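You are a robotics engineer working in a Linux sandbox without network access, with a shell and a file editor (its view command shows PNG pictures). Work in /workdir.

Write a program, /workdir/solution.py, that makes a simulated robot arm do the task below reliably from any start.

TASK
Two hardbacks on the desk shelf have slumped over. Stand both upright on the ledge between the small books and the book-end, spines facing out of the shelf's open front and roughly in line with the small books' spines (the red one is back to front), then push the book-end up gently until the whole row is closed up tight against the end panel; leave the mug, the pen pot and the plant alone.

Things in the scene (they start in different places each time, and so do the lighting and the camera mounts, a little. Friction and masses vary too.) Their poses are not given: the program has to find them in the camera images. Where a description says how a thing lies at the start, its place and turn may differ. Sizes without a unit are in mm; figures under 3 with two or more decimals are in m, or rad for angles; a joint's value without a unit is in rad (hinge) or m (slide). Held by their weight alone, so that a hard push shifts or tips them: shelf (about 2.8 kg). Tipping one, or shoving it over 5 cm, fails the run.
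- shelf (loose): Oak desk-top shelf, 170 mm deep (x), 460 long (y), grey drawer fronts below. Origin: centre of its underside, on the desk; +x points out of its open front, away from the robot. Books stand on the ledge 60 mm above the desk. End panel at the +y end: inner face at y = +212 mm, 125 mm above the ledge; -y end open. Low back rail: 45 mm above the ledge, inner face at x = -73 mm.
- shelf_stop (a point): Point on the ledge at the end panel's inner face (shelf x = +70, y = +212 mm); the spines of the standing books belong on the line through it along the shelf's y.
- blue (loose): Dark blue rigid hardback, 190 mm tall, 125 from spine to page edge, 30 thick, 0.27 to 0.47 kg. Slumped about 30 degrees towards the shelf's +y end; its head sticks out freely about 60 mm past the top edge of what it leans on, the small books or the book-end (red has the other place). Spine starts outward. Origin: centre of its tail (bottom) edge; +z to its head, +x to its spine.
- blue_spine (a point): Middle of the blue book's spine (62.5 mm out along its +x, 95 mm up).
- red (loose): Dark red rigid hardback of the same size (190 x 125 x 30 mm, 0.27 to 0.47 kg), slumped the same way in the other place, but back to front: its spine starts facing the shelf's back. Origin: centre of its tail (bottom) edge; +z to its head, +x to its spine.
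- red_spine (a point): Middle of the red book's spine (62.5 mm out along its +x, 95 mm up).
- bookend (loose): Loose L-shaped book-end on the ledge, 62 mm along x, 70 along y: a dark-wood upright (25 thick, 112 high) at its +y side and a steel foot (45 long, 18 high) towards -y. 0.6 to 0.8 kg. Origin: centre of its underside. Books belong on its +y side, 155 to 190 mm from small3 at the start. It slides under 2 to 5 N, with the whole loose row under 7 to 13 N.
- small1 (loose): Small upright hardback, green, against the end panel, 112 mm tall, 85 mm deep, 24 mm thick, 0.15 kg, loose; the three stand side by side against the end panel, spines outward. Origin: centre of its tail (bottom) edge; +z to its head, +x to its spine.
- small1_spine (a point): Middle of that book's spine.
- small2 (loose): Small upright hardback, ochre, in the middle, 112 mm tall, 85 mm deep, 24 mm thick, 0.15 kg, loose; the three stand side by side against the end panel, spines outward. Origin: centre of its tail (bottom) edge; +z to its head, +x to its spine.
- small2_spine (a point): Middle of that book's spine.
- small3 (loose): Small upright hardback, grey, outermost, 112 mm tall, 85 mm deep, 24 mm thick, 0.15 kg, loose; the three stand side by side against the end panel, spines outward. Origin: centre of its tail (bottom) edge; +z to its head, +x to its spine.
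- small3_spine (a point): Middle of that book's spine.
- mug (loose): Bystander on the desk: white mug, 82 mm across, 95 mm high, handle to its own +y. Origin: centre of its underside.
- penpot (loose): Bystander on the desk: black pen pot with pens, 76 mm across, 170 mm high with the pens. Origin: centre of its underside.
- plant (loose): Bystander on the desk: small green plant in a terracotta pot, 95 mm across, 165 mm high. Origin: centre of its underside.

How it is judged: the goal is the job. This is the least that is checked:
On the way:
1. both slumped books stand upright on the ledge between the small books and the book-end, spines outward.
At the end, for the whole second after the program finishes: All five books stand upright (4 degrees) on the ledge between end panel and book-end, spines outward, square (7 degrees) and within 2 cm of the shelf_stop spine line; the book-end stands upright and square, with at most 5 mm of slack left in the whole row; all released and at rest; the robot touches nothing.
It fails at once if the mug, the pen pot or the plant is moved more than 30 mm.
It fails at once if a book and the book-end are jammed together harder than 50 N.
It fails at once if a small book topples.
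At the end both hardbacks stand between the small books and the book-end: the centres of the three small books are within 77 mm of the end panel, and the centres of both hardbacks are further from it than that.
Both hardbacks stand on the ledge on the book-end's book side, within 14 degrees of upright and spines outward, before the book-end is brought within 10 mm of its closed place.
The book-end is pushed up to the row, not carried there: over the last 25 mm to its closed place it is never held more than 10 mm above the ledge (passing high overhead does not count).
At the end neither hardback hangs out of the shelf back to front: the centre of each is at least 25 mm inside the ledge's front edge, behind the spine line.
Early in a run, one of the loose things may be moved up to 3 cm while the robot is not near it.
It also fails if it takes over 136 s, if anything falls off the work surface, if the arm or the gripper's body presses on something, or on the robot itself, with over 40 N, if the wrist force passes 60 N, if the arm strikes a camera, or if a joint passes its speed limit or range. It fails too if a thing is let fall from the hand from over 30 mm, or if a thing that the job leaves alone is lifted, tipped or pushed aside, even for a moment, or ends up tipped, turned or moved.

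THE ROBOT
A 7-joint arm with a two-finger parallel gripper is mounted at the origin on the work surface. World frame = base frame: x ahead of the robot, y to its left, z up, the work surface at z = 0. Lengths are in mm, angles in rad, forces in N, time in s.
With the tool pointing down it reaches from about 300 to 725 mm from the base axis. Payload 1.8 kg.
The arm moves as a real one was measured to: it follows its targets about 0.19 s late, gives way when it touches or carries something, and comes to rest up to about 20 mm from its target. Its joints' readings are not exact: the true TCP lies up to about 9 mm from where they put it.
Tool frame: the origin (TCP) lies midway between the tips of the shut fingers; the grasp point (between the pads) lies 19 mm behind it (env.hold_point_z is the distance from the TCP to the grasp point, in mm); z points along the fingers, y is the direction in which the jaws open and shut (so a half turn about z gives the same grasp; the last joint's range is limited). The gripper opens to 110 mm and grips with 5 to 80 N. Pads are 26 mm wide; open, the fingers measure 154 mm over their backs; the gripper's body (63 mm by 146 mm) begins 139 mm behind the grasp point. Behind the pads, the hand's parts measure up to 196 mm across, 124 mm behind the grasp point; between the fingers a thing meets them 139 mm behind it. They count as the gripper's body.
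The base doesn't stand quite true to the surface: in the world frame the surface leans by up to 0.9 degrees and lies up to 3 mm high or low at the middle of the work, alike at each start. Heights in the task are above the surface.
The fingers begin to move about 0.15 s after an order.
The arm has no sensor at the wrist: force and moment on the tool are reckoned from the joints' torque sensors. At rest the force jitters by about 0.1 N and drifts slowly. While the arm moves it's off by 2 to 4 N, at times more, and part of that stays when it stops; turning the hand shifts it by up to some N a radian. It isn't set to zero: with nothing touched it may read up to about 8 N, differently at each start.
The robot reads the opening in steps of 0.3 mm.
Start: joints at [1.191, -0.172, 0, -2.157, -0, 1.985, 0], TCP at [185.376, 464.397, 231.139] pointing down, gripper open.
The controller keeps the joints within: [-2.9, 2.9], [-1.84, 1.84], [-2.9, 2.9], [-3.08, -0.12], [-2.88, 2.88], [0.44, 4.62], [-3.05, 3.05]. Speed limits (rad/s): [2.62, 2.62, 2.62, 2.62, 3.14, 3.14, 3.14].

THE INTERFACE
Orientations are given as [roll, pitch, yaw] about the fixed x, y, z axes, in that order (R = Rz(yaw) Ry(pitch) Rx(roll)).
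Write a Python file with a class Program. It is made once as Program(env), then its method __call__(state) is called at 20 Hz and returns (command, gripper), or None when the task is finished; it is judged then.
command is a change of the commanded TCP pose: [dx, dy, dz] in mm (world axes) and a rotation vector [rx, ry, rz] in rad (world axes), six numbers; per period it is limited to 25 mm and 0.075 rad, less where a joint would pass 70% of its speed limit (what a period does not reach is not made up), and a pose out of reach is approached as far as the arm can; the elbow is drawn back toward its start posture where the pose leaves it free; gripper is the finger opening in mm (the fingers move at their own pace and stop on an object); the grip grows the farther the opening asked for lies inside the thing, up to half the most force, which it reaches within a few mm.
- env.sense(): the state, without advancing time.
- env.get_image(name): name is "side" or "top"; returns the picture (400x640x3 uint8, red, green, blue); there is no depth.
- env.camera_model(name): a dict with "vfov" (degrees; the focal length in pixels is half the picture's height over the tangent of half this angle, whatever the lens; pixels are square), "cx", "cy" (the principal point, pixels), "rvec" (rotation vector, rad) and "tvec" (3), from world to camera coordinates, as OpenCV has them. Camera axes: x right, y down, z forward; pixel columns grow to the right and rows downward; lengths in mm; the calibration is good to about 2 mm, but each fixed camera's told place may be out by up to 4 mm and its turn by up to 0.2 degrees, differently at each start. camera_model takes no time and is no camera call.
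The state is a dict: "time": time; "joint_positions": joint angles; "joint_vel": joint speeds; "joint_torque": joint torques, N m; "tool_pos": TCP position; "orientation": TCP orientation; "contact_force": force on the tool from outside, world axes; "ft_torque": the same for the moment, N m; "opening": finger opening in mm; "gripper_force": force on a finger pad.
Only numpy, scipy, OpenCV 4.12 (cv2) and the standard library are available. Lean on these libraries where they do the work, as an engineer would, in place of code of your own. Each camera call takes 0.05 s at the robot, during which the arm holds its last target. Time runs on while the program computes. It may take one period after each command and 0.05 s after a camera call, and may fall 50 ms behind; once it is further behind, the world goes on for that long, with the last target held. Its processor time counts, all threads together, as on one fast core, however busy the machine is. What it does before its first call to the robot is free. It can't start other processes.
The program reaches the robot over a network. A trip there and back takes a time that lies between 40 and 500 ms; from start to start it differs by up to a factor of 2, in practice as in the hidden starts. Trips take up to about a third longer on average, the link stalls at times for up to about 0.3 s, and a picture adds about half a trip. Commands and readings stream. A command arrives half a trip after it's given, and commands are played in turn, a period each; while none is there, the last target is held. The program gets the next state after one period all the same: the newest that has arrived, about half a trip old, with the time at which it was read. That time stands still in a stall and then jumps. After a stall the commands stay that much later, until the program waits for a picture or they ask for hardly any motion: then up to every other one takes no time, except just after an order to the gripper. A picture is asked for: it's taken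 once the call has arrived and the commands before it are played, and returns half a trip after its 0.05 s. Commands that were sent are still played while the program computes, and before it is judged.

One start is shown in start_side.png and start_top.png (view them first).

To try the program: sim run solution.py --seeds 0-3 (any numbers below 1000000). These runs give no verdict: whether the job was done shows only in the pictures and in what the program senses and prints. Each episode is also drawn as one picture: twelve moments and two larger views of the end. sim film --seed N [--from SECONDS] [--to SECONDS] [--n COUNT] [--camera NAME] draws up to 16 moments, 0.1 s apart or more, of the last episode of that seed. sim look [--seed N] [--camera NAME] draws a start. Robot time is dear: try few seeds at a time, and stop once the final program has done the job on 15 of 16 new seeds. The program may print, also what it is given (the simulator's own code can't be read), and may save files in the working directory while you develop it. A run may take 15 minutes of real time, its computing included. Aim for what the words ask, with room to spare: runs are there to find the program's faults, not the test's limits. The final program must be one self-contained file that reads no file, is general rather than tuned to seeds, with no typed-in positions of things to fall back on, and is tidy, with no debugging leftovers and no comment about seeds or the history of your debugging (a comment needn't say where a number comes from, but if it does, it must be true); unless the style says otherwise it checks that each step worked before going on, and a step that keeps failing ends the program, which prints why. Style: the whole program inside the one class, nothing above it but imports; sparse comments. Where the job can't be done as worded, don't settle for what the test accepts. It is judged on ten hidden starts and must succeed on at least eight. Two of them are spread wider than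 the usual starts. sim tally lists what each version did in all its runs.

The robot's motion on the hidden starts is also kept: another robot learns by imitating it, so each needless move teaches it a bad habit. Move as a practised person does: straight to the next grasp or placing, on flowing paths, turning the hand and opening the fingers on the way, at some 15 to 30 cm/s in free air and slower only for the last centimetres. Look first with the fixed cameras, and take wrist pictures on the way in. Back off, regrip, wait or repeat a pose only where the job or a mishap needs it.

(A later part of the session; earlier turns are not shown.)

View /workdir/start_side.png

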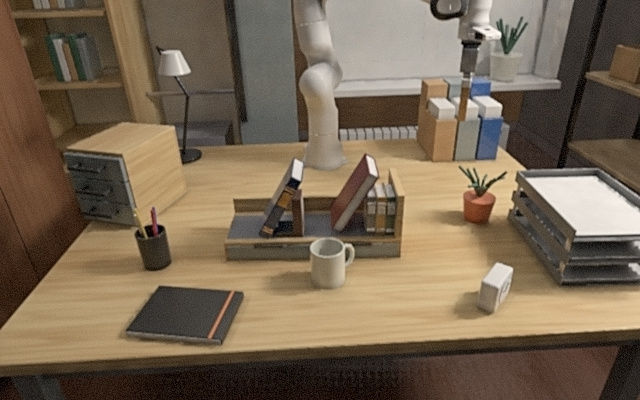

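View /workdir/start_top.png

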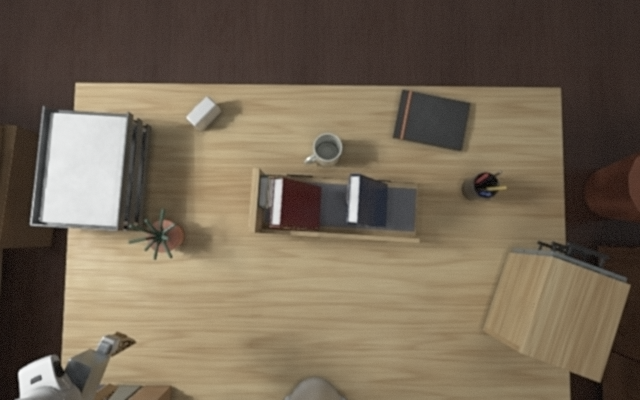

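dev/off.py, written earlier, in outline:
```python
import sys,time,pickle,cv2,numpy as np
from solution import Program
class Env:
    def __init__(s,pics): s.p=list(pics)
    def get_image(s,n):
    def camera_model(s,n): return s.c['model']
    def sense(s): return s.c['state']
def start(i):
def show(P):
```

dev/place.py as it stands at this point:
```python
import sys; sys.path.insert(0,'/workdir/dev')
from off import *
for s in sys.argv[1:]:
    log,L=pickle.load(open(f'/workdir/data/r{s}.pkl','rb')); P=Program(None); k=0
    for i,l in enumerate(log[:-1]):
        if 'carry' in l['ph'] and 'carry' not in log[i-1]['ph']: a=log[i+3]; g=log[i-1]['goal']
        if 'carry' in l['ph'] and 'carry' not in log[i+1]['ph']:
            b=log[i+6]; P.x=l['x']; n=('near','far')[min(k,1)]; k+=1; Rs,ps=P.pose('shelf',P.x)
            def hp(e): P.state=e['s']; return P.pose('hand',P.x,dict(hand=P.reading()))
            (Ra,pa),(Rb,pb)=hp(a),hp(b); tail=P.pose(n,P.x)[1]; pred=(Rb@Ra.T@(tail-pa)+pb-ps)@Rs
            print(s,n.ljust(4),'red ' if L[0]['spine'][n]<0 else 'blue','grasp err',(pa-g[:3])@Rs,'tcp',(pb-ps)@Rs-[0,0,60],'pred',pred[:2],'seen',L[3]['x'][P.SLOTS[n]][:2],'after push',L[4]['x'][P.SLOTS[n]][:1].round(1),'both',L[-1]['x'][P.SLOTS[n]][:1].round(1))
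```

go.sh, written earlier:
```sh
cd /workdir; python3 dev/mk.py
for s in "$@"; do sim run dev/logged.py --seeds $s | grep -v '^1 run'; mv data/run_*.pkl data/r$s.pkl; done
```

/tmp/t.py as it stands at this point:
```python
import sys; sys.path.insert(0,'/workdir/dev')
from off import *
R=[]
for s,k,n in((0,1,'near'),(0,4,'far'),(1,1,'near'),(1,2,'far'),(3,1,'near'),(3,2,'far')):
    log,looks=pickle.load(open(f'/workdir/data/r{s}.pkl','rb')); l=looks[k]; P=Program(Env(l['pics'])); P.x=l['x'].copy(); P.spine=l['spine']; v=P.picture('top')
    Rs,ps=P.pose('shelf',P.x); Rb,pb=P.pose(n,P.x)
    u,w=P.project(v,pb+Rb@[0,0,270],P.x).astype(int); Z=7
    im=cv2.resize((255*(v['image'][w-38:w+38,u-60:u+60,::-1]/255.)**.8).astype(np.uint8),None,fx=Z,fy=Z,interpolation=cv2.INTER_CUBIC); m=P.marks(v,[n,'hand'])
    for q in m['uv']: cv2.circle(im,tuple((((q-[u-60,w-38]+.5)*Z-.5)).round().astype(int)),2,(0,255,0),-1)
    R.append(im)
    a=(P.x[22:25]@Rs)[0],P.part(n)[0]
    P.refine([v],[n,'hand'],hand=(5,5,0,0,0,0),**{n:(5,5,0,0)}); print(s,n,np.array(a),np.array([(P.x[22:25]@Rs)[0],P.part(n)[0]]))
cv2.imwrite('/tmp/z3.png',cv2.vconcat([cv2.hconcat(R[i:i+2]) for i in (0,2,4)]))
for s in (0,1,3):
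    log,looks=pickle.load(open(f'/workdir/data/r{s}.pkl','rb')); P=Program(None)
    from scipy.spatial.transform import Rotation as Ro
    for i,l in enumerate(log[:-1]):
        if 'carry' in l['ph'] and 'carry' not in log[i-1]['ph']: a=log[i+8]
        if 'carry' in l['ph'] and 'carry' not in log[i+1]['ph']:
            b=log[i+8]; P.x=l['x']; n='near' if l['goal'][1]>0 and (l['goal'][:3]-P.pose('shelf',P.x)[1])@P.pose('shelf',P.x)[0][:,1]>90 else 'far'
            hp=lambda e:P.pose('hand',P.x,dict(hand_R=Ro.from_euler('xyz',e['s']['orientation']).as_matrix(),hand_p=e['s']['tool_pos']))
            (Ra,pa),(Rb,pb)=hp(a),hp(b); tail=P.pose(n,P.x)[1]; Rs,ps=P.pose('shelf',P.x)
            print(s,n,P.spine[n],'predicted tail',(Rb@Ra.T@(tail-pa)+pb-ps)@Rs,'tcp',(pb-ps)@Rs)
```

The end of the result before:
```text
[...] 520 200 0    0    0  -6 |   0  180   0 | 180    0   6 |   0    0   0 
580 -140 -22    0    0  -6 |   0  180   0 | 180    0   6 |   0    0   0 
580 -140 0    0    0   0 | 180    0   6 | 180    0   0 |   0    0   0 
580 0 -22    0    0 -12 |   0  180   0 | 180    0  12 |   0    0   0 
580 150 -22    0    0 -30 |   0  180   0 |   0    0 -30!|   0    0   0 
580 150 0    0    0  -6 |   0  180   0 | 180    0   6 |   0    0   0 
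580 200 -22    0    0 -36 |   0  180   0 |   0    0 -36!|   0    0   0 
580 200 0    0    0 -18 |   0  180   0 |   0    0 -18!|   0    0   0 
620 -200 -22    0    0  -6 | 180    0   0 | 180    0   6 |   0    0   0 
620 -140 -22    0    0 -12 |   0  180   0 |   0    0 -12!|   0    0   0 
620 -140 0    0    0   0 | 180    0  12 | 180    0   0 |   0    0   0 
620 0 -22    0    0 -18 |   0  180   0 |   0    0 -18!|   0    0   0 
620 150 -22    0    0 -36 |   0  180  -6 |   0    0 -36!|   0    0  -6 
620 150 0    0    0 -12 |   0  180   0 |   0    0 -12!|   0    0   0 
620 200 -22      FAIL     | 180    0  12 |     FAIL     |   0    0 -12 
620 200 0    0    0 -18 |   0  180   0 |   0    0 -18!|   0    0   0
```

```bash
cd /workdir && cat > /tmp/t.py <<'E'
import sys; sys.path.insert(0,'/workdir/dev')
from off import *
import glob
for f in sorted(glob.glob('/workdir/data/r[0-9]*.pkl')):
    try: L=pickle.load(open(f,'rb'))[1]
    except Exception: continue
    for k,l in enumerate(L[2:5],2):
      try:
        pics=[p for p in l['pics'] if p['name']=='side']
        P=Program(Env(pics)); P.spine=l['spine']; P.handled=set(l['handled']); P.x=l['x0'].copy()
        v=[P.picture('side')]; b=P.x.copy()
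        P.sweep(v,['shelf','small'],'shelf',(36,3),(36,3)); d=(P.x-b)[:2]; P.x[:]=b
        m=P.follow(v)
        print(f[-8:],k,'shelf',d,'far',(P.x-b)[14:16] if k==2 else '',m)
      except Exception as e: print(f,k,repr(e))
E
python3 /tmp/t.py
```

```text
a/r0.pkl 2 shelf [0. 0.] far [0. 0.] False
a/r0.pkl 3 shelf [0. 0.] far  False
a/r0.pkl 4 shelf [0. 0.] far  False
a/r1.pkl 2 shelf [3. 0.] far [ 3. -2.] False
a/r1.pkl 3 shelf [0. 0.] far  False
a/r1.pkl 4 shelf [0. 0.] far  False
/r12.pkl 2 shelf [0. 0.] far [0. 0.] False
/r12.pkl 3 shelf [0. 0.] far  False
/r12.pkl 4 shelf [0. 0.] far  False
/r15.pkl 2 shelf [0. 0.] far [0. 0.] False
/r15.pkl 3 shelf [0. 0.] far  False
/r15.pkl 4 shelf [0. 0.] far  False
/r19.pkl 2 shelf [0. 0.] far [3. 0.] False
/r19.pkl 3 shelf [0. 0.] far  False
/r19.pkl 4 shelf [0. 0.] far  False
/r20.pkl 2 shelf [-3.  0.] far [ 3. -2.] False
/r20.pkl 3 shelf [-3.  0.] far  False
/r20.pkl 4 shelf [-3.  0.] far  False
/r21.pkl 2 shelf [0. 0.] far [12.  0.] True
/r21.pkl 3 shelf [0. 0.] far  False
/r21.pkl 4 shelf [0. 0.] far  False
/r22.pkl 2 shelf [0. 0.] far [0. 0.] False
/r22.pkl 3 shelf [0. 0.] far  False
/r22.pkl 4 shelf [0. 0.] far  False
/r23.pkl 2 shelf [0. 0.] far [0. 0.] False
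/r23.pkl 3 shelf [0. 0.] far  False
/r23.pkl 4 shelf [0. 0.] far  False
/r24.pkl 2 shelf [0. 0.] far [0. 0.] False
/r24.pkl 3 shelf [0. 0.] far  False
/r24.pkl 4 shelf [0. 0.] far  False
/r25.pkl 2 shelf [0. 0.] far [0. 0.] False
/r25.pkl 3 shelf [0. 0.] far  False
/r25.pkl 4 shelf [0. 0.] far  False
a/r3.pkl 2 shelf [-3.  0.] far [6. 0.] False
a/r3.pkl 3 shelf [0. 0.] far  False
a/r3.pkl 4 shelf [-3.  0.] far  False
a/r5.pkl 2 shelf [0. 0.] far [0. 0.] False
a/r5.pkl 3 shelf [0. 0.] far  False
a/r5.pkl 4 shelf [0. 0.] far  False
a/r6.pkl 2 shelf [3. 0.] far [0. 0.] False
a/r6.pkl 3 shelf [3. 0.] far  False
a/r6.pkl 4 shelf [0. 0.] far  False
a/r8.pkl 2 shelf [-3.  0.] far [0. 0.] False
a/r8.pkl 3 shelf [-3.  0.] far  False
a/r8.pkl 4 shelf [-3.  0.] far  False
```

```bash
cd /workdir && bash dev/go.sh 26 27 28 2>&1 | cut -c1-220; python3 dev/place.py 26 27 28
```

```text
seed 26: ran (35.61 s, 0.62 s of it while the program computed)
  peaks (forces smoothed over 0.04 s; joint_speed as a share of its limit): {'wrist_N': 13.28, 'joint_speed': 0.54}
  printed:
    t1.1 cpu0.34 sh [556.9 -34.9   5.8] sm [ 28.3 176.3] N [ 8.6 58.9 -0.3 30.9] F [  11.2 -145.7   -0.5   30.6] E [ 28.  -75.9  -1.6] H [0. 0. 0. 0. 0. 0.]
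    near 1 [0. 0. 0.]
    t5.2 cpu0.17 sh [557.  -34.9   5.8] sm [ 28.3 176.3] N [ 9.1 57.5  0.3 31.8] F [  11.1 -145.8   -0.5   30.7] E [ 27.5 -75.9  -2.1] H [-4.4 -0.9 -1.5  0.1 -0.1  0. ]
          support [0.7, 0.62, 0.67] 2
    far -1 [180.   0.   0.]
    t14.0 cpu0.10 sh [557.  -35.2   5.8] sm [ 28.3 176.3] N [  7.6 114.7   0.4  -0.3] F [  11.1 -145.6   -0.8   30.8] E [ 27.6 -74.7  -2.4] H [-4.4 -0.9 -1.5  0.1 -0.1  0. ]
          support [0.71, 0.61] 1
    t24.9 cpu0.11 sh [557.  -35.3   5.8] sm [ 28.3 176.3] N [  8.6 116.9  -0.4  -1.1] F [ 8.3 61.9  0.8 -0.2] E [ 28.2 -76.2  -1.8] H [-4.4 -0.9 -1.5  0.1 -0.1  0. ]
          support [0.71, 0.63] 1
    t31.4 cpu0.10 sh [557.  -35.3   5.8] sm [ 28.3 176.3] N [ 10.4 127.9   1.1  -1.7] F [ 9.5 95.3  1.2 -0.2] E [31.7 44.1 -1.8] H [-4.4 -0.9 -1.5  0.1 -0.1  0. ]
          support [0.64, 0.71] 1
    Done: both hardbacks stand and the row is closed.
    t33.9 cpu0.21 sh [556.9 -34.9   5.7] sm [ 28.3 176.3] N [  9.6 126.    0.5  -0.4] F [10.5 94.9  1.1 -0.4] E [27.8 44.5 -0.6] H [-11.8  -4.5   0.4   0.1   0.    0. ]
          support [0.62, 0.6, 0.45] 2
seed 26 drawn, picture: /workdir/pics/film_41_26.png
seed 27: ran (41.23 s, 0.57 s of it while the program computed)
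  peaks (forces smoothed over 0.04 s; joint_speed as a share of its limit): {'wrist_N': 25.84, 'joint_speed': 0.41}
  printed:
    t1.1 cpu0.32 sh [565.8  78.5  -5.3] sm [ 30.7 176. ] N [ 9.8 60.2 -0.4 30. ] F [  16.4 -142.6   -0.7   30.4] E [ 36.  -73.2   0.1] H [0. 0. 0. 0. 0. 0.]
    near 1 [ 0.  0. -6.]
    t5.1 cpu0.17 sh [565.8  78.6  -5.2] sm [ 30.7 176. ] N [ 9.5 60.3 -0.2 30.1] F [  16.5 -142.6   -0.9   30.4] E [ 35.6 -73.7  -0.6] H [-4.7  0.8 -1.2  0.   0.1  0.1]
          support [0.73, 0.68, 0.56] 2
    far -1 [  0. 180.   0.]
    t12.3 cpu0.10 sh [565.8  78.3  -5.2] sm [ 30.7 176. ] N [ 13.2 107.9  -0.1   0.3] F [  16.5 -142.8   -1.3   30.7] E [ 35.5 -71.8  -1.9] H [-4.7  0.8 -1.2  0.   0.1  0.1]
          support [0.78, 0.62] 1
    t23.4 cpu0.12 sh [565.7  78.2  -5.2] sm [ 30.7 176. ] N [ 13.9 108.   -0.3   0.3] F [ 9.8 41.2  0.2  0.3] E [ 35.8 -71.9  -1.8] H [-4.7  0.8 -1.2  0.   0.1  0.1]
          support [0.75, 0.8] 1
    t28.5 cpu0.20 sh [565.7  78.2  -5.2] sm [ 30.7 176. ] N [ 13.5 115.3   0.1   0.6] F [14.4 82.3 -0.7  2.3] E [ 34.2 -23.4  -2.8] H [-4.7  0.8 -1.2  0.   0.1  0.1]
          support [0.28, 0.18, 0.24, 0.23] 1
    t30.4 cpu0.06 sh [565.6  78.4  -5.2] sm [ 30.7 176. ] N [ 13.8 115.8  -0.9   0.6] F [14.1 82.4 -0.6  1.8] E [ 33.2 -23.4  -2.8] H [-4.7  0.8 -1.2  0.   0.1  0.1]
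          support [0.71, 0.82] 1
    t36.9 cpu0.07 sh [565.6  78.6  -5.2] sm [ 30.7 176. ] N [ 13.3 124.3  -1.2  -0.2] F [13.7 91.1  0.   1. ] E [26.9 44.4 -0.7] H [-4.7  0.8 -1.2  0.   0.1  0.1]
          support [0.76, 0.7] 1
    Done: both hardbacks stand and the row is closed.
    t39.6 cpu0.18 sh [565.5  78.7  -5.3] sm [ 30.7 176. ] N [  8.  125.7  -1.   -0.6] F [ 5.5 94.3  0.1 -0.1] E [27.4 44.3  0.3] H [-2.4  0.3  3.9 -0.  -0.   0. ]
          support [0.64, 0.63, 0.52] 2
seed 27 drawn, picture: /workdir/pics/film_42_27.png
seed 28: ran (36.67 s, 0.49 s of it while the program computed)
  peaks (forces smoothed over 0.04 s; joint_speed as a share of its limit): {'wrist_N': 32.06, 'joint_speed': 0.55}
  printed:
    t0.8 cpu0.41 sh [491.3 -24.2 -13.4] sm [ 27.  175.7] N [ 1.1 59.  -0.5 30.5] F [  -6.9 -125.1   -1.2   29.9] E [ 19.3 -58.8  -0.3] H [0. 0. 0. 0. 0. 0.]
    near -1 [180.   0.   0.]
    t4.7 cpu0.26 sh [491.2 -24.2 -13.4] sm [ 27.  175.7] N [ 1.3 59.3 -0.6 30.5] F [  -7.1 -124.8   -1.5   29.8] E [ 19.2 -58.8  -0.7] H [-5.4  3.2 -1.9  0.1  0.  -0. ]
          support [0.64, 0.72, 0.65] 2
    far 1 [0. 0. 0.]
    t14.0 cpu0.08 sh [491.2 -25.  -13.4] sm [ 27.  175.7] N [  7.2 116.   -0.8   0.7] F [  -7.1 -123.1   -1.8   29.7] E [ 19.6 -57.8  -0.6] H [-5.4  3.2 -1.9  0.1  0.  -0. ]
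          support [0.73, 0.77] 1
    t22.9 cpu0.06 sh [491.1 -25.2 -13.4] sm [ 27.  175.7] N [  7.9 116.4  -0.9   0.7] F [ 8.4 50.8  1.8  0. ] E [ 20.  -56.8  -0.4] H [-5.4  3.2 -1.9  0.1  0.  -0. ]
          support [0.74, 0.71] 1
    t27.4 cpu0.18 sh [491.1 -25.5 -13.4] sm [ 27.  175.7] N [  8.5 115.1   1.8   1.1] F [15.7 87.3 -0.1  1.5] E [ 24.  -12.   -0.8] H [-5.4  3.2 -1.9  0.1  0.  -0. ]
          support [0.36, 0.38, 0.45, 0.34] 1
    t29.0 cpu0.06 sh [491.1 -25.4 -13.4] sm [ 27.  175.7] N [  9.8 114.1   2.1   1.9] F [16.6 86.4 -0.   0.7] E [ 37.7 -10.   -1.1] H [-5.4  3.2 -1.9  0.1  0.  -0. ]
          support [0.73, 0.77] 1
    t32.9 cpu0.09 sh [491.1 -25.2 -13.4] sm [ 27.  175.7] N [  9.7 124.7   1.1   0.5] F [15.9 93.9  0.8  0.8] E [28.1 45.3 -0.4] H [-5.4  3.2 -1.9  0.1  0.  -0. ]
          support [0.76, 0.69] 1
    Done: both hardbacks stand and the row is closed.
    t35.1 cpu0.15 sh [491.6 -24.2 -13.4] sm [ 27.  175.7] N [  7.9 124.6   0.7  -0. ] F [12.1 94.   0.1  0.3] E [26.3 42.9 -0.1] H [-8.3  0.7  2.6 -0.  -0.   0. ]
          support [0.61, 0.57, 0.46] 2
seed 28 drawn, picture: /workdir/pics/film_43_28.png
26 near blue grasp err [ 2.9 -1.5  3.4] tcp [ 15.2 113.7 158.4] pred [  6.1 114.2] seen [  8.6 116.9] after push [10.4] both [9.6]
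26 far  red  grasp err [ 0.  -1.8  1.8] tcp [ 13.3  50.1 158.1] pred [22.7 47. ] seen [ 8.3 61.9] after push [9.5] both [10.5]
27 near blue grasp err [ 1.  -0.8  2.7] tcp [ 10.9 110.8 157. ] pred [  4.4 111.5] seen [ 13.9 108. ] after push [13.5] both [8.]
27 far  red  grasp err [-3.7  0.   4.8] tcp [ 10.1  38.8 162.7] pred [10.9 34.7] seen [ 9.8 41.2] after push [14.4] both [5.5]
28 near red  grasp err [ 1.6 -0.2  2.8] tcp [ 13.1 108.  160.8] pred [ 17.7 107. ] seen [  7.9 116.4] after push [8.5] both [7.9]
28 far  blue grasp err [-2.8 -1.5  1.4] tcp [ 12.7  50.8 159.3] pred [ 5.5 52.8] seen [ 8.4 50.8] after push [15.7] both [12.1]
```

```bash
cd /workdir && cat dev/tr.py; python3 dev/tr.py 27 2 'push' | cut -c1-200 | head -60; python3 dev/tr.py 28 2 'push' | cut -c1-200 | head -50
```

```bash
cd /workdir && sim film --seed 28 --from 23.5 --to 27.5 --n 12 --camera side
```

```text
import sys; sys.path.insert(0,'/workdir/dev')
from off import *
from scipy.spatial.transform import Rotation as Ro
log,looks=pickle.load(open(f'/workdir/data/r{sys.argv[1]}.pkl','rb')); P=Program(None); n=int(sys.argv[2]); pat=sys.argv[3] if len(sys.argv)>3 else ''
import re
print('delay',log[0]['delay'])
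for i,l in enumerate(log):
    if i%n or not re.search(pat,l['ph']): continue
    P.x=l['x']; s=P.state=l['s']; R,p=P.pose('shelf',P.x); g=(l['goal'][:3]-p)@R-[0,0,60]
    e=np.degrees(Ro.from_matrix(P.pose('hand',P.x,dict(hand=P.reading()))[0]@P.attitude(l['goal']).T).as_rotvec()@R)
    print('%5.2f'%s['time'],l['ph'][:14].ljust(14),'g',g,'m',P.tool(),'e',e,'sag',l['sag'][:3]@R,'F',s['contact_force']@R,'%.1f %.0f q7 %.2f'%(s['opening'],s['gripper_force'],s['joint_positions'][6]))
delay 0.6984999999999999
23.58 close_row/push g [ 35.6 -86.3  34.1] m [ 32.3 -86.4  38. ] e [-0.   0.3  1.2] sag [-6.2 -1.3 -3.5] F [-0.4  1.1  1.8] 27.1 0 q7 -1.78
23.68 close_row/push g [ 35.7 -82.8  33.6] m [ 32.3 -86.4  38. ] e [-0.   0.3  1.2] sag [-6.2 -1.3 -3.5] F [-0.3  1.2  1.6] 27.1 0 q7 -1.78
23.79 close_row/push g [ 35.7 -78.   33.4] m [ 32.3 -86.2  38. ] e [-0.   0.3  1.2] sag [-6.2 -1.3 -3.5] F [-0.4  1.2  1.4] 27.1 0 q7 -1.78
23.88 close_row/push g [ 35.8 -72.   33.2] m [ 32.3 -86.1  38. ] e [-0.   0.3  1.2] sag [-6.2 -1.3 -3.5] F [-0.3  1.   1.4] 27.1 0 q7 -1.78
23.98 close_row/push g [ 33.1 -65.9  33.1] m [ 32.3 -86.1  38. ] e [-0.   0.3  1.2] sag [-6.2 -1.3 -3.5] F [-0.3  1.2  1.4] 27.1 0 q7 -1.78
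24.09 close_row/push g [ 30.4 -59.8  33.1] m [ 33.  -85.9  38.1] e [-0.   0.2  1.2] sag [-6.2 -1.3 -3.5] F [-0.9  1.   1.6] 27.1 0 q7 -1.78
24.19 close_row/push g [ 27.7 -53.8  33. ] m [ 34.2 -85.   38.4] e [0. 0. 1.] sag [-6.2 -1.3 -3.5] F [-0.9  0.9  1.7] 27.1 0 q7 -1.78
24.28 close_row/push g [ 25.  -47.8  33. ] m [ 35.  -83.4  38.3] e [ 0.1 -0.1  0.9] sag [-6.2 -1.3 -3.5] F [-0.8  0.8  1.7] 27.1 0 q7 -1.77
24.38 close_row/push g [ 22.3 -41.8  33. ] m [ 35.4 -80.8  38. ] e [ 0.1 -0.2  0.7] sag [-6.2 -1.3 -3.5] F [-0.6  0.4  1.5] 27.1 0 q7 -1.77
24.48 close_row/push g [ 19.6 -35.7  33. ] m [ 35.6 -76.1  37.6] e [ 0.2 -0.2  0.6] sag [-6.2 -1.3 -3.5] F [-0.1  0.3  1.1] 27.1 0 q7 -1.76
24.57 close_row/push g [ 19.  -29.7  33. ] m [ 35.9 -72.3  37.1] e [ 0.2 -0.3  0.4] sag [-6.2 -1.3 -3.5] F [-2.5 -5.6  5. ] 27.1 3 q7 -1.75
24.68 close_row/push g [ 19.  -23.7  33. ] m [ 35.9 -72.4  36.7] e [ 0.2 -0.3  0.2] sag [-6.2 -1.3 -3.5] F [-1.8 -5.   4.5] 27.1 2 q7 -1.75
24.77 close_row/push g [ 19.  -17.7  33. ] m [ 36.  -71.5  36.6] e [ 0.2 -0.4 -0. ] sag [-6.2 -1.3 -3.5] F [-2.3 -7.8  6.1] 27.1 4 q7 -1.74
24.88 close_row/push g [ 19.  -11.7  33. ] m [ 35.8 -69.3  37.5] e [ 0.2 -0.6 -0.3] sag [-6.2 -1.3 -3.5] F [-1.6 -8.6  7.1] 27.1 4 q7 -1.73
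24.98 close_row/push g [19.  -5.7 33. ] m [ 35.6 -64.7  39.4] e [ 0.2 -0.9 -0.4] sag [-6.2 -1.3 -3.5] F [-0.8 -6.8  7.9] 27.1 4 q7 -1.73
25.08 close_row/push g [19.   0.3 33. ] m [ 35.3 -56.4  41.7] e [ 0.4 -1.2 -0.4] sag [-6.2 -1.3 -3.5] F [ 0.2 -3.2  7.4] 27.1 3 q7 -1.71
25.19 close_row/push g [19.   6.3 33. ] m [ 34.4 -45.1  42.7] e [ 0.5 -1.3 -0.4] sag [-6.2 -1.3 -3.5] F [ 0.9 -1.8  4.4] 27.1 1 q7 -1.70
25.27 close_row/push g [19.  12.3 33. ] m [ 33.8 -38.1  41.7] e [ 0.5 -1.4 -0.3] sag [-6.2 -1.3 -3.5] F [ 1.  -1.8  5.6] 27.1 2 q7 -1.69
25.38 close_row/push g [19.  18.3 33. ] m [ 32.2 -30.1  40.4] e [ 0.6 -1.3 -0.3] sag [-6.2 -1.3 -3.5] F [ 0.7 -3.4  4.1] 27.1 2 q7 -1.67
25.49 close_row/push g [19.  24.3 33. ] m [ 32.  -27.8  39.6] e [ 0.4 -1.4 -0.4] sag [-6.2 -1.3 -3.5] F [-0.2 -7.2  7.3] 27.1 5 q7 -1.66
25.58 close_row/push g [19.  30.3 33. ] m [ 32.  -27.6  39.7] e [ 0.3 -1.4 -0.5] sag [-6.2 -1.3 -3.5] F [-0.3 -8.3  6.8] 27.1 5 q7 -1.66
25.69 close_row/push g [19.  36.3 33. ] m [ 32.  -27.2  39.7] e [ 0.  -1.4 -0.6] sag [-6.2 -1.3 -3.5] F [ -0.4 -10.7   7.6] 27.1 6 q7 -1.65
25.77 close_row/push g [19.  42.3 33. ] m [ 32.  -26.3  39.7] e [-0.2 -1.4 -0.6] sag [-6.2 -1.3 -3.5] F [ -0.3 -11.3   6.9] 27.1 5 q7 -1.64
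25.88 close_row/push g [19.  48.3 33. ] m [ 31.6 -21.8  39.8] e [-0.3 -1.3 -0.6] sag [-6.2 -1.3 -3.5] F [  0.1 -11.7   6.5] 27.1 5 q7 -1.63
25.98 close_row/push g [19.  54.3 33. ] m [ 31.6 -19.5  39.8] e [-0.7 -1.4 -0.6] sag [-6.2 -1.3 -3.5] F [ -0.3 -15.5   8.1] 27.1 7 q7 -1.62
26.08 close_row/push g [19.  60.3 33. ] m [ 31.6 -19.3  39.9] e [-1.1 -1.4 -0.6] sag [-6.2 -1.3 -3.5] F [ -0.7 -17.    7.8] 27.1 8 q7 -1.61
26.19 close_row/push g [19.  66.3 33. ] m [ 31.6 -19.   39.8] e [-1.4 -1.5 -0.7] sag [-6.2 -1.3 -3.5] F [ -1.1 -19.3   8.9] 27.1 9 q7 -1.60
30.43 close_row/push g [ 33.8 -42.3  34.1] m [ 27.1 -47.4  36.7] e [ 0.2  1.8 -0.1] sag [-5.4 -4.9  1.7] F [-1.8 -3.2  2.6] 27.1 1 q7 -1.68
30.49 close_row/push g [ 33.6 -41.2  33.6] m [ 27.1 -47.4  36.7] e [ 0.2  1.8 -0.1] sag [-5.4 -4.9  1.7] F [-1.8 -2.9  2.5] 27.1 1 q7 -1.68
30.63 close_row/push g [ 33.4 -37.8  33.4] m [ 27.1 -47.4  36.7] e [ 0.2  1.8 -0.1] sag [-5.4 -4.9  1.7] F [-2.1 -2.9  2.5] 27.1 1 q7 -1.68
30.69 close_row/push g [ 33.3 -32.5  33.2] m [ 27.2 -47.4  36.7] e [ 0.2  1.8 -0.1] sag [-5.4 -4.9  1.7] F [-1.9 -3.   2.9] 27.1 1 q7 -1.68
30.85 close_row/push g [ 33.3 -26.8  33.1] m [ 27.1 -47.4  36.7] e [ 0.2  1.8 -0.1] sag [-5.4 -4.9  1.7] F [-2.  -3.1  2.6] 27.1 1 q7 -1.68
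30.93 close_row/push g [ 33.3 -21.   33.1] m [ 27.3 -47.4  36.7] e [ 0.2  1.8 -0.1] sag [-5.4 -4.9  1.7] F [-2.5 -3.3  2.3] 27.1 1 q7 -1.68
31.06 close_row/push g [ 30.6 -15.1  33. ] m [ 28.7 -47.2  35.4] e [ 0.1  1.4 -0.1] sag [-5.4 -4.9  1.7] F [-3.3 -3.7  2.6] 27.1 2 q7 -1.68
31.15 close_row/push g [27.9 -9.1 33. ] m [ 29.7 -47.   34.2] e [-0.   1.1 -0. ] sag [-5.4 -4.9  1.7] F [-4.  -4.6  3.2] 27.1 2 q7 -1.68
31.26 close_row/push g [25.2 -3.1 33. ] m [ 30.7 -46.5  33.3] e [-0.2  0.7  0.2] sag [-5.4 -4.9  1.7] F [-3.4 -5.6  3.4] 27.1 3 q7 -1.68
31.33 close_row/push g [22.4  2.8 33. ] m [ 31.8 -44.5  33.3] e [-0.2  0.5  0.3] sag [-5.4 -4.9  1.7] F [-2.4 -6.2  3. ] 27.1 3 q7 -1.68
31.44 close_row/push g [19.7  8.8 33. ] m [ 33.4 -39.4  33.3] e [-0.2  0.1  0.7] sag [-5.4 -4.9  1.7] F [-1.9 -6.3  2.3] 27.1 3 q7 -1.68
31.56 close_row/push g [19.  14.8 33. ] m [ 34.1 -31.5  33.3] e [-0.2 -0.2  1. ] sag [-5.4 -4.9  1.7] F [-1.8 -5.1  2.4] 27.1 2 q7 -1.67
31.65 close_row/push g [19.  20.8 33. ] m [ 34.3 -25.1  33. ] e [-0.2 -0.4  1.1] sag [-5.4 -4.9  1.7] F [-2.1 -5.9  3.9] 27.1 3 q7 -1.66
31.75 close_row/push g [19.  26.8 33. ] m [ 34.4 -19.1  32.9] e [-0.3 -0.5  1.1] sag [-5.4 -4.9  1.7] F [-1.8 -5.7  5.1] 27.1 3 q7 -1.65
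31.84 close_row/push g [19.  32.8 33. ] m [ 34.3 -14.4  32.8] e [-0.3 -0.6  1.1] sag [-5.4 -4.9  1.7] F [-1.3 -6.5  6.4] 27.1 3 q7 -1.64
31.93 close_row/push g [19.  38.8 33. ] m [34.  -9.9 32.8] e [-0.3 -0.8  1. ] sag [-5.4 -4.9  1.7] F [-1.5 -6.8  5.2] 27.1 3 q7 -1.63
32.04 close_row/push g [19.  44.8 33. ] m [33.1 -4.  32.7] e [-0.3 -0.9  0.9] sag [-5.4 -4.9  1.7] F [-0.8 -6.7  5.4] 27.1 3 q7 -1.62
32.12 close_row/push g [19.  50.4 33. ] m [32.2  0.9 32.7] e [-0.3 -0.9  0.9] sag [-5.4 -4.9  1.7] F [-1.3 -6.8  5.4] 27.1 3 q7 -1.61
32.19 close_row/push g [19.  54.4 33. ] m [31.5  5.2 32.7] e [-0.3 -0.9  0.9] sag [-5.4 -4.9  1.7] F [-1.1 -5.8  5.4] 27.1 3 q7 -1.60
32.34 close_row/push g [19.  57.4 33. ] m [29.8 14.9 32.8] e [-0.3 -0.9  0.9] sag [-5.4 -4.9  1.7] F [-0.7 -6.1  2.3] 27.1 3 q7 -1.59
32.44 close_row/push g [19.  59.5 33. ] m [28.5 21.5 32.8] e [-0.3 -0.8  1. ] sag [-5.4 -4.9  1.7] F [-0.3 -5.7  2.5] 27.1 2 q7 -1.58
32.54 close_row/push g [19. 61. 33.] m [27.1 28.1 32.9] e [-0.3 -0.8  1. ] sag [-5.4 -4.9  1.7] F [-0.8 -4.7  2.5] 27.1 2 q7 -1.56
32.65 close_row/push g [19.  62.2 33. ] m [25.4 35.2 32.9] e [-0.3 -0.7  1. ] sag [-5.4 -4.9  1.7] F [-0.2 -5.7  1.7] 27.1 3 q7 -1.55
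32.74 close_row/push g [19.  63.4 33. ] m [25.2 37.9 32.9] e [-0.6 -0.8  1. ] sag [-5.4 -4.9  1.7] F [-0.5 -8.3  3.5] 27.1 4 q7 -1.54
32.85 close_row/push g [19.  64.6 33. ] m [25.2 37.9 32.7] e [-0.8 -0.8  0.9] sag [-5.4 -4.9  1.7] F [-1.1 -8.7  5.4] 27.1 4 q7 -1.53
32.92 close_row/push g [19.  65.8 33. ] m [25.2 37.9 32.7] e [-0.9 -0.8  0.9] sag [-5.4 -4.9  1.7] F [-1.2 -9.6  6.2] 27.1 5 q7 -1.53
32.92 close_row/push g [19. 67. 33.] m [25.2 37.9 32.7] e [-0.9 -0.8  0.9] sag [-5.4 -4.9  1.7] F [-1.2 -9.6  6.2] 27.1 5 q7 -1.53
33.08 close_row/push g [19.  68.2 33. ] m [25.3 38.  32.8] e [-1.1 -0.8  0.8] sag [-5.4 -4.9  1.7] F [ -1.3 -10.3   6.3] 27.1 5 q7 -1.52
33.17 close_row/push g [19.  69.4 33. ] m [25.3 38.1 32.8] e [-1.2 -0.8  0.8] sag [-5.4 -4.9  1.7] F [ -1.5 -11.    6.6] 27.1 5 q7 -1.52
33.33 close_row/push g [19.  70.6 33. ] m [25.3 38.1 32.8] e [-1.3 -0.9  0.8] sag [-5.4 -4.9  1.7] F [ -1.4 -11.    6.3] 27.1 6 q7 -1.52
33.45 close_row/push g [19.  71.8 33. ] m [25.3 38.1 32.8] e [-1.3 -0.9  0.8] sag [-5.4 -4.9  1.7] F [ -1.5 -11.2   6.5] 27.1 6 q7 -1.52
33.55 close_row/push g [19. 73. 33.] m [25.3 38.2 32.9] e [-1.4 -0.9  0.8] sag [-5.4 -4.9  1.7] F [ -1.7 -11.8   6.4] 27.1 6 q7 -1.52
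delay 0.5758179999999999
22.89 close_row/push g [ 19.7 -71.8  34.1] m [ 13.8 -71.2  37.6] e [ 0.4  1.  -0.8] sag [-7.   0.  -2.7] F [-3.6  0.4  6.4] 27.1 0 q7 -1.81
23.01 close_row/push g [ 19.8 -68.1  33.6] m [ 13.9 -71.5  37.6] e [ 0.4  0.9 -0.8] sag [-7.   0.  -2.7] F [-3.3  0.2  6. ] 27.1 0 q7 -1.81
23.10 close_row/push g [ 19.9 -63.2  33.4] m [ 13.9 -71.5  37.6] e [ 0.4  0.9 -0.8] sag [-7.   0.  -2.7] F [-3.3  0.4  6.1] 27.1 0 q7 -1.81
23.17 close_row/push g [ 19.9 -57.1  33.2] m [ 13.9 -71.4  37.6] e [ 0.4  0.9 -0.8] sag [-7.   0.  -2.7] F [-3.3  0.3  6.1] 27.1 0 q7 -1.81
23.30 close_row/push g [ 19.  -50.9  33.1] m [ 14.4 -71.2  37.7] e [ 0.3  0.8 -0.7] sag [-7.   0.  -2.7] F [-3.4  0.1  6. ] 27.1 0 q7 -1.81
23.38 close_row/push g [ 19.  -44.9  33.1] m [ 16.  -70.5  38.1] e [ 0.3  0.6 -0.6] sag [-7.   0.  -2.7] F [-3.3 -0.5  5.9] 27.1 0 q7 -1.82
23.48 close_row/push g [ 19.  -38.8  33. ] m [ 17.9 -68.5  38.4] e [ 0.3  0.2 -0.4] sag [-7.   0.  -2.7] F [-2.9  0.5  6.3] 27.1 0 q7 -1.82
23.59 close_row/push g [ 19.  -32.8  33. ] m [ 19.2 -64.3  38.4] e [ 0.3 -0.1 -0. ] sag [-7.   0.  -2.7] F [-3.   0.   5.8] 27.1 0 q7 -1.82
23.68 close_row/push g [ 19.  -26.8  33. ] m [ 19.7 -60.   38.1] e [ 0.3 -0.2  0.3] sag [-7.   0.  -2.7] F [-3.5 -0.1  5.8] 27.1 0 q7 -1.82
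23.79 close_row/push g [ 19.  -20.8  33. ] m [ 20.6 -56.   37.6] e [ 0.2 -0.5  0.7] sag [-7.   0.  -2.7] F [-4.4 -4.6  8. ] 27.1 2 q7 -1.82
23.89 close_row/push g [ 19.  -14.8  33. ] m [ 20.7 -55.6  37.4] e [ 0.2 -0.5  0.7] sag [-7.   0.  -2.7] F [-6.1 -6.5  9.8] 27.1 3 q7 -1.82
23.98 close_row/push g [19.  -8.7 33. ] m [ 20.8 -55.   37.5] e [ 0.2 -0.5  0.7] sag [-7.   0.  -2.7] F [-6.3 -8.4 10.9] 27.1 4 q7 -1.82
24.09 close_row/push g [19.  -2.7 33. ] m [ 21.5 -52.   37.7] e [ 0.2 -0.6  0.6] sag [-7.   0.  -2.7] F [-6.3 -8.6 11.7] 27.1 4 q7 -1.81
24.20 close_row/push g [19.   3.3 33. ] m [ 22.4 -46.4  38.2] e [ 0.2 -0.7  0.6] sag [-7.   0.  -2.7] F [-6.3 -8.2 12.6] 27.1 4 q7 -1.80
24.28 close_row/push g [19.   9.3 33. ] m [ 22.9 -40.   39. ] e [ 0.2 -0.8  0.7] sag [-7.   0.  -2.7] F [-6.1 -6.2 12.5] 27.1 3 q7 -1.79
24.36 close_row/push g [19.  15.3 33. ] m [ 23.  -33.2  39.8] e [ 0.2 -0.8  0.8] sag [-7.   0.  -2.7] F [-5.6 -3.5 10.5] 27.1 3 q7 -1.77
24.48 close_row/push g [19.  21.3 33. ] m [ 22.9 -25.   40.1] e [ 0.2 -0.8  0.9] sag [-7.   0.  -2.7] F [-5.7 -2.9 12.4] 27.1 3 q7 -1.76
24.59 close_row/push g [19.  27.3 33. ] m [ 23.2 -18.6  40.1] e [ 0.2 -0.8  0.8] sag [-7.   0.  -2.7] F [-6.  -9.4 10.9] 27.1 5 q7 -1.75
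24.69 close_row/push g [19.  33.3 33. ] m [ 23.4 -18.1  39.9] e [ 0.1 -0.8  0.6] sag [-7.   0.  -2.7] F [ -7.2 -11.3  12.4] 27.1 6 q7 -1.74
24.77 close_row/push g [19.  39.3 33. ] m [ 23.4 -17.8  39.8] e [ 0.  -0.8  0.5] sag [-7.   0.  -2.7] F [ -7.5 -13.   12.7] 27.1 7 q7 -1.74
24.88 close_row/push g [19.  45.3 33. ] m [ 23.8 -15.7  40. ] e [-0.1 -0.9  0.4] sag [-7.   0.  -2.7] F [ -6.2 -11.9  11.4] 27.1 6 q7 -1.73
25.00 close_row/push g [19.  51.3 33. ] m [24.6 -8.8 40.3] e [-0.1 -1.   0.4] sag [-7.   0.  -2.7] F [ -5.8 -11.2   9.8] 27.1 6 q7 -1.72
25.07 close_row/push g [19.  57.3 33. ] m [24.8 -8.  39.8] e [-0.5 -1.1  0.5] sag [-7.   0.  -2.7] F [ -7.3 -15.   13.1] 27.1 9 q7 -1.71
25.20 close_row/push g [19.  63.3 33. ] m [24.8 -7.7 39.6] e [-0.8 -1.1  0.3] sag [-7.   0.  -2.7] F [ -7.9 -17.4  14.5] 27.1 10 q7 -1.69
25.28 close_row/push g [19.  69.3 33. ] m [24.8 -7.5 39.7] e [-1.1 -1.1  0.3] sag [-7.   0.  -2.7] F [ -8.1 -19.3  14.6] 27.1 11 q7 -1.69
29.01 close_row/push g [ 27.4 -31.1  34.5] m [ 14.8 -38.6  31.2] e [-1.2  2.   1.2] sag [-6.7 -3.6 -2.8] F [-3.2  2.3  6.3] 27.1 0 q7 -1.75
29.12 close_row/push g [ 31.9 -32.2  33.8] m [ 15.2 -38.6  31.3] e [-1.2  2.   1.2] sag [-6.7 -3.6 -2.8] F [-2.8  2.1  5.9] 27.1 0 q7 -1.75
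29.23 close_row/push g [ 34.5 -30.4  33.5] m [ 15.2 -38.7  31.3] e [-1.2  2.   1.2] sag [-6.7 -3.6 -2.8] F [-3.   2.2  6. ] 27.1 0 q7 -1.75
29.34 close_row/push g [ 35.9 -26.2  33.3] m [ 15.2 -38.7  31.3] e [-1.2  2.   1.2] sag [-6.7 -3.6 -2.8] F [-2.7  2.2  5.7] 27.1 0 q7 -1.75
29.43 close_row/push g [ 36.7 -20.7  33.2] m [ 15.3 -38.6  31.3] e [-1.2  1.9  1.2] sag [-6.7 -3.6 -2.8] F [-3.2  2.3  5.9] 27.1 0 q7 -1.75
29.53 close_row/push g [ 37.1 -15.   33.1] m [ 18.  -37.9  32. ] e [-1.   1.5  0.9] sag [-6.7 -3.6 -2.8] F [-3.7  1.1  5.7] 27.1 0 q7 -1.75
29.64 close_row/push g [37.4 -9.2 33. ] m [ 22.2 -37.1  33.1] e [-0.8  0.9  0.4] sag [-6.7 -3.6 -2.8] F [-4.1 -0.7  5.5] 27.1 1 q7 -1.75
29.73 close_row/push g [34.8 -3.3 33. ] m [ 24.2 -36.7  33.5] e [-0.7  0.6  0.3] sag [-6.7 -3.6 -2.8] F [-5.  -2.5  5.9] 27.1 1 q7 -1.75
29.83 close_row/push g [32.2  2.7 33. ] m [ 24.7 -36.3  33.4] e [-0.7  0.6  0.2] sag [-6.7 -3.6 -2.8] F [-6.1 -3.9  6.6] 27.1 2 q7 -1.74
29.94 close_row/push g [29.6  8.6 33. ] m [ 25.9 -34.3  33.5] e [-0.7  0.4  0.2] sag [-6.7 -3.6 -2.8] F [-5.3 -3.9  6.1] 27.1 2 q7 -1.74
30.04 close_row/push g [26.9 14.6 33. ] m [ 27.5 -30.1  33.5] e [-0.8  0.2  0.1] sag [-6.7 -3.6 -2.8] F [-4.7 -3.7  5.8] 27.1 2 q7 -1.73
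30.14 close_row/push g [25.6 20.6 33. ] m [ 29.1 -24.7  33.5] e [-0.8 -0.   0. ] sag [-6.7 -3.6 -2.8] F [-3.8 -4.4  5.3] 27.1 2 q7 -1.72
30.24 close_row/push g [25.6 26.6 33. ] m [ 30.  -18.9  33.6] e [-0.8 -0.1 -0. ] sag [-6.7 -3.6 -2.8] F [-3.5 -3.7  4.2] 27.1 2 q7 -1.71
30.32 close_row/push g [25.6 32.6 33. ] m [ 30.4 -13.4  33.7] e [-0.8 -0.2 -0. ] sag [-6.7 -3.6 -2.8] F [-3.2 -3.4  3.5] 27.1 2 q7 -1.70
30.44 close_row/push g [25.6 38.6 33. ] m [30.4 -5.3 33.7] e [-0.7 -0.2 -0. ] sag [-6.7 -3.6 -2.8] F [-3.  -3.1  3.8] 27.1 2 q7 -1.68
30.53 close_row/push g [25.6 44.6 33. ] m [30.   0.9 33.5] e [-0.7 -0.3 -0. ] sag [-6.7 -3.6 -2.8] F [-2.3 -3.6  4.8] 27.1 2 q7 -1.67
30.63 close_row/push g [25.6 50.6 33. ] m [29.8  6.7 33.5] e [-0.7 -0.3 -0.1] sag [-6.7 -3.6 -2.8] F [-2.9 -4.   6. ] 27.1 2 q7 -1.66
30.74 close_row/push g [25.6 56.  33. ] m [29.5 12.6 33.7] e [-0.7 -0.3 -0.1] sag [-6.7 -3.6 -2.8] F [-3.3 -3.7  5.6] 27.1 2 q7 -1.65
30.82 close_row/push g [25.6 59.9 33. ] m [29.1 17.5 33.7] e [-0.7 -0.4 -0.1] sag [-6.7 -3.6 -2.8] F [-3.6 -2.7  4.9] 27.1 2 q7 -1.64
30.93 close_row/push g [25.6 62.7 33. ] m [28.4 24.3 33.8] e [-0.7 -0.4 -0.1] sag [-6.7 -3.6 -2.8] F [-3.6 -2.4  4. ] 27.1 2 q7 -1.63
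31.01 close_row/push g [25.6 64.7 33. ] m [27.8 29.2 33.8] e [-0.7 -0.3 -0.1] sag [-6.7 -3.6 -2.8] F [-2.9 -2.3  3.6] 27.1 2 q7 -1.62
31.08 close_row/push g [25.6 66.2 33. ] m [27.3 34.  33.8] e [-0.7 -0.3 -0.1] sag [-6.7 -3.6 -2.8] F [-3.2 -2.7  4.6] 27.1 2 q7 -1.61
```

```text
picture: /workdir/pics/part_2_28.png
```

View /workdir/pics/part_2_28.png

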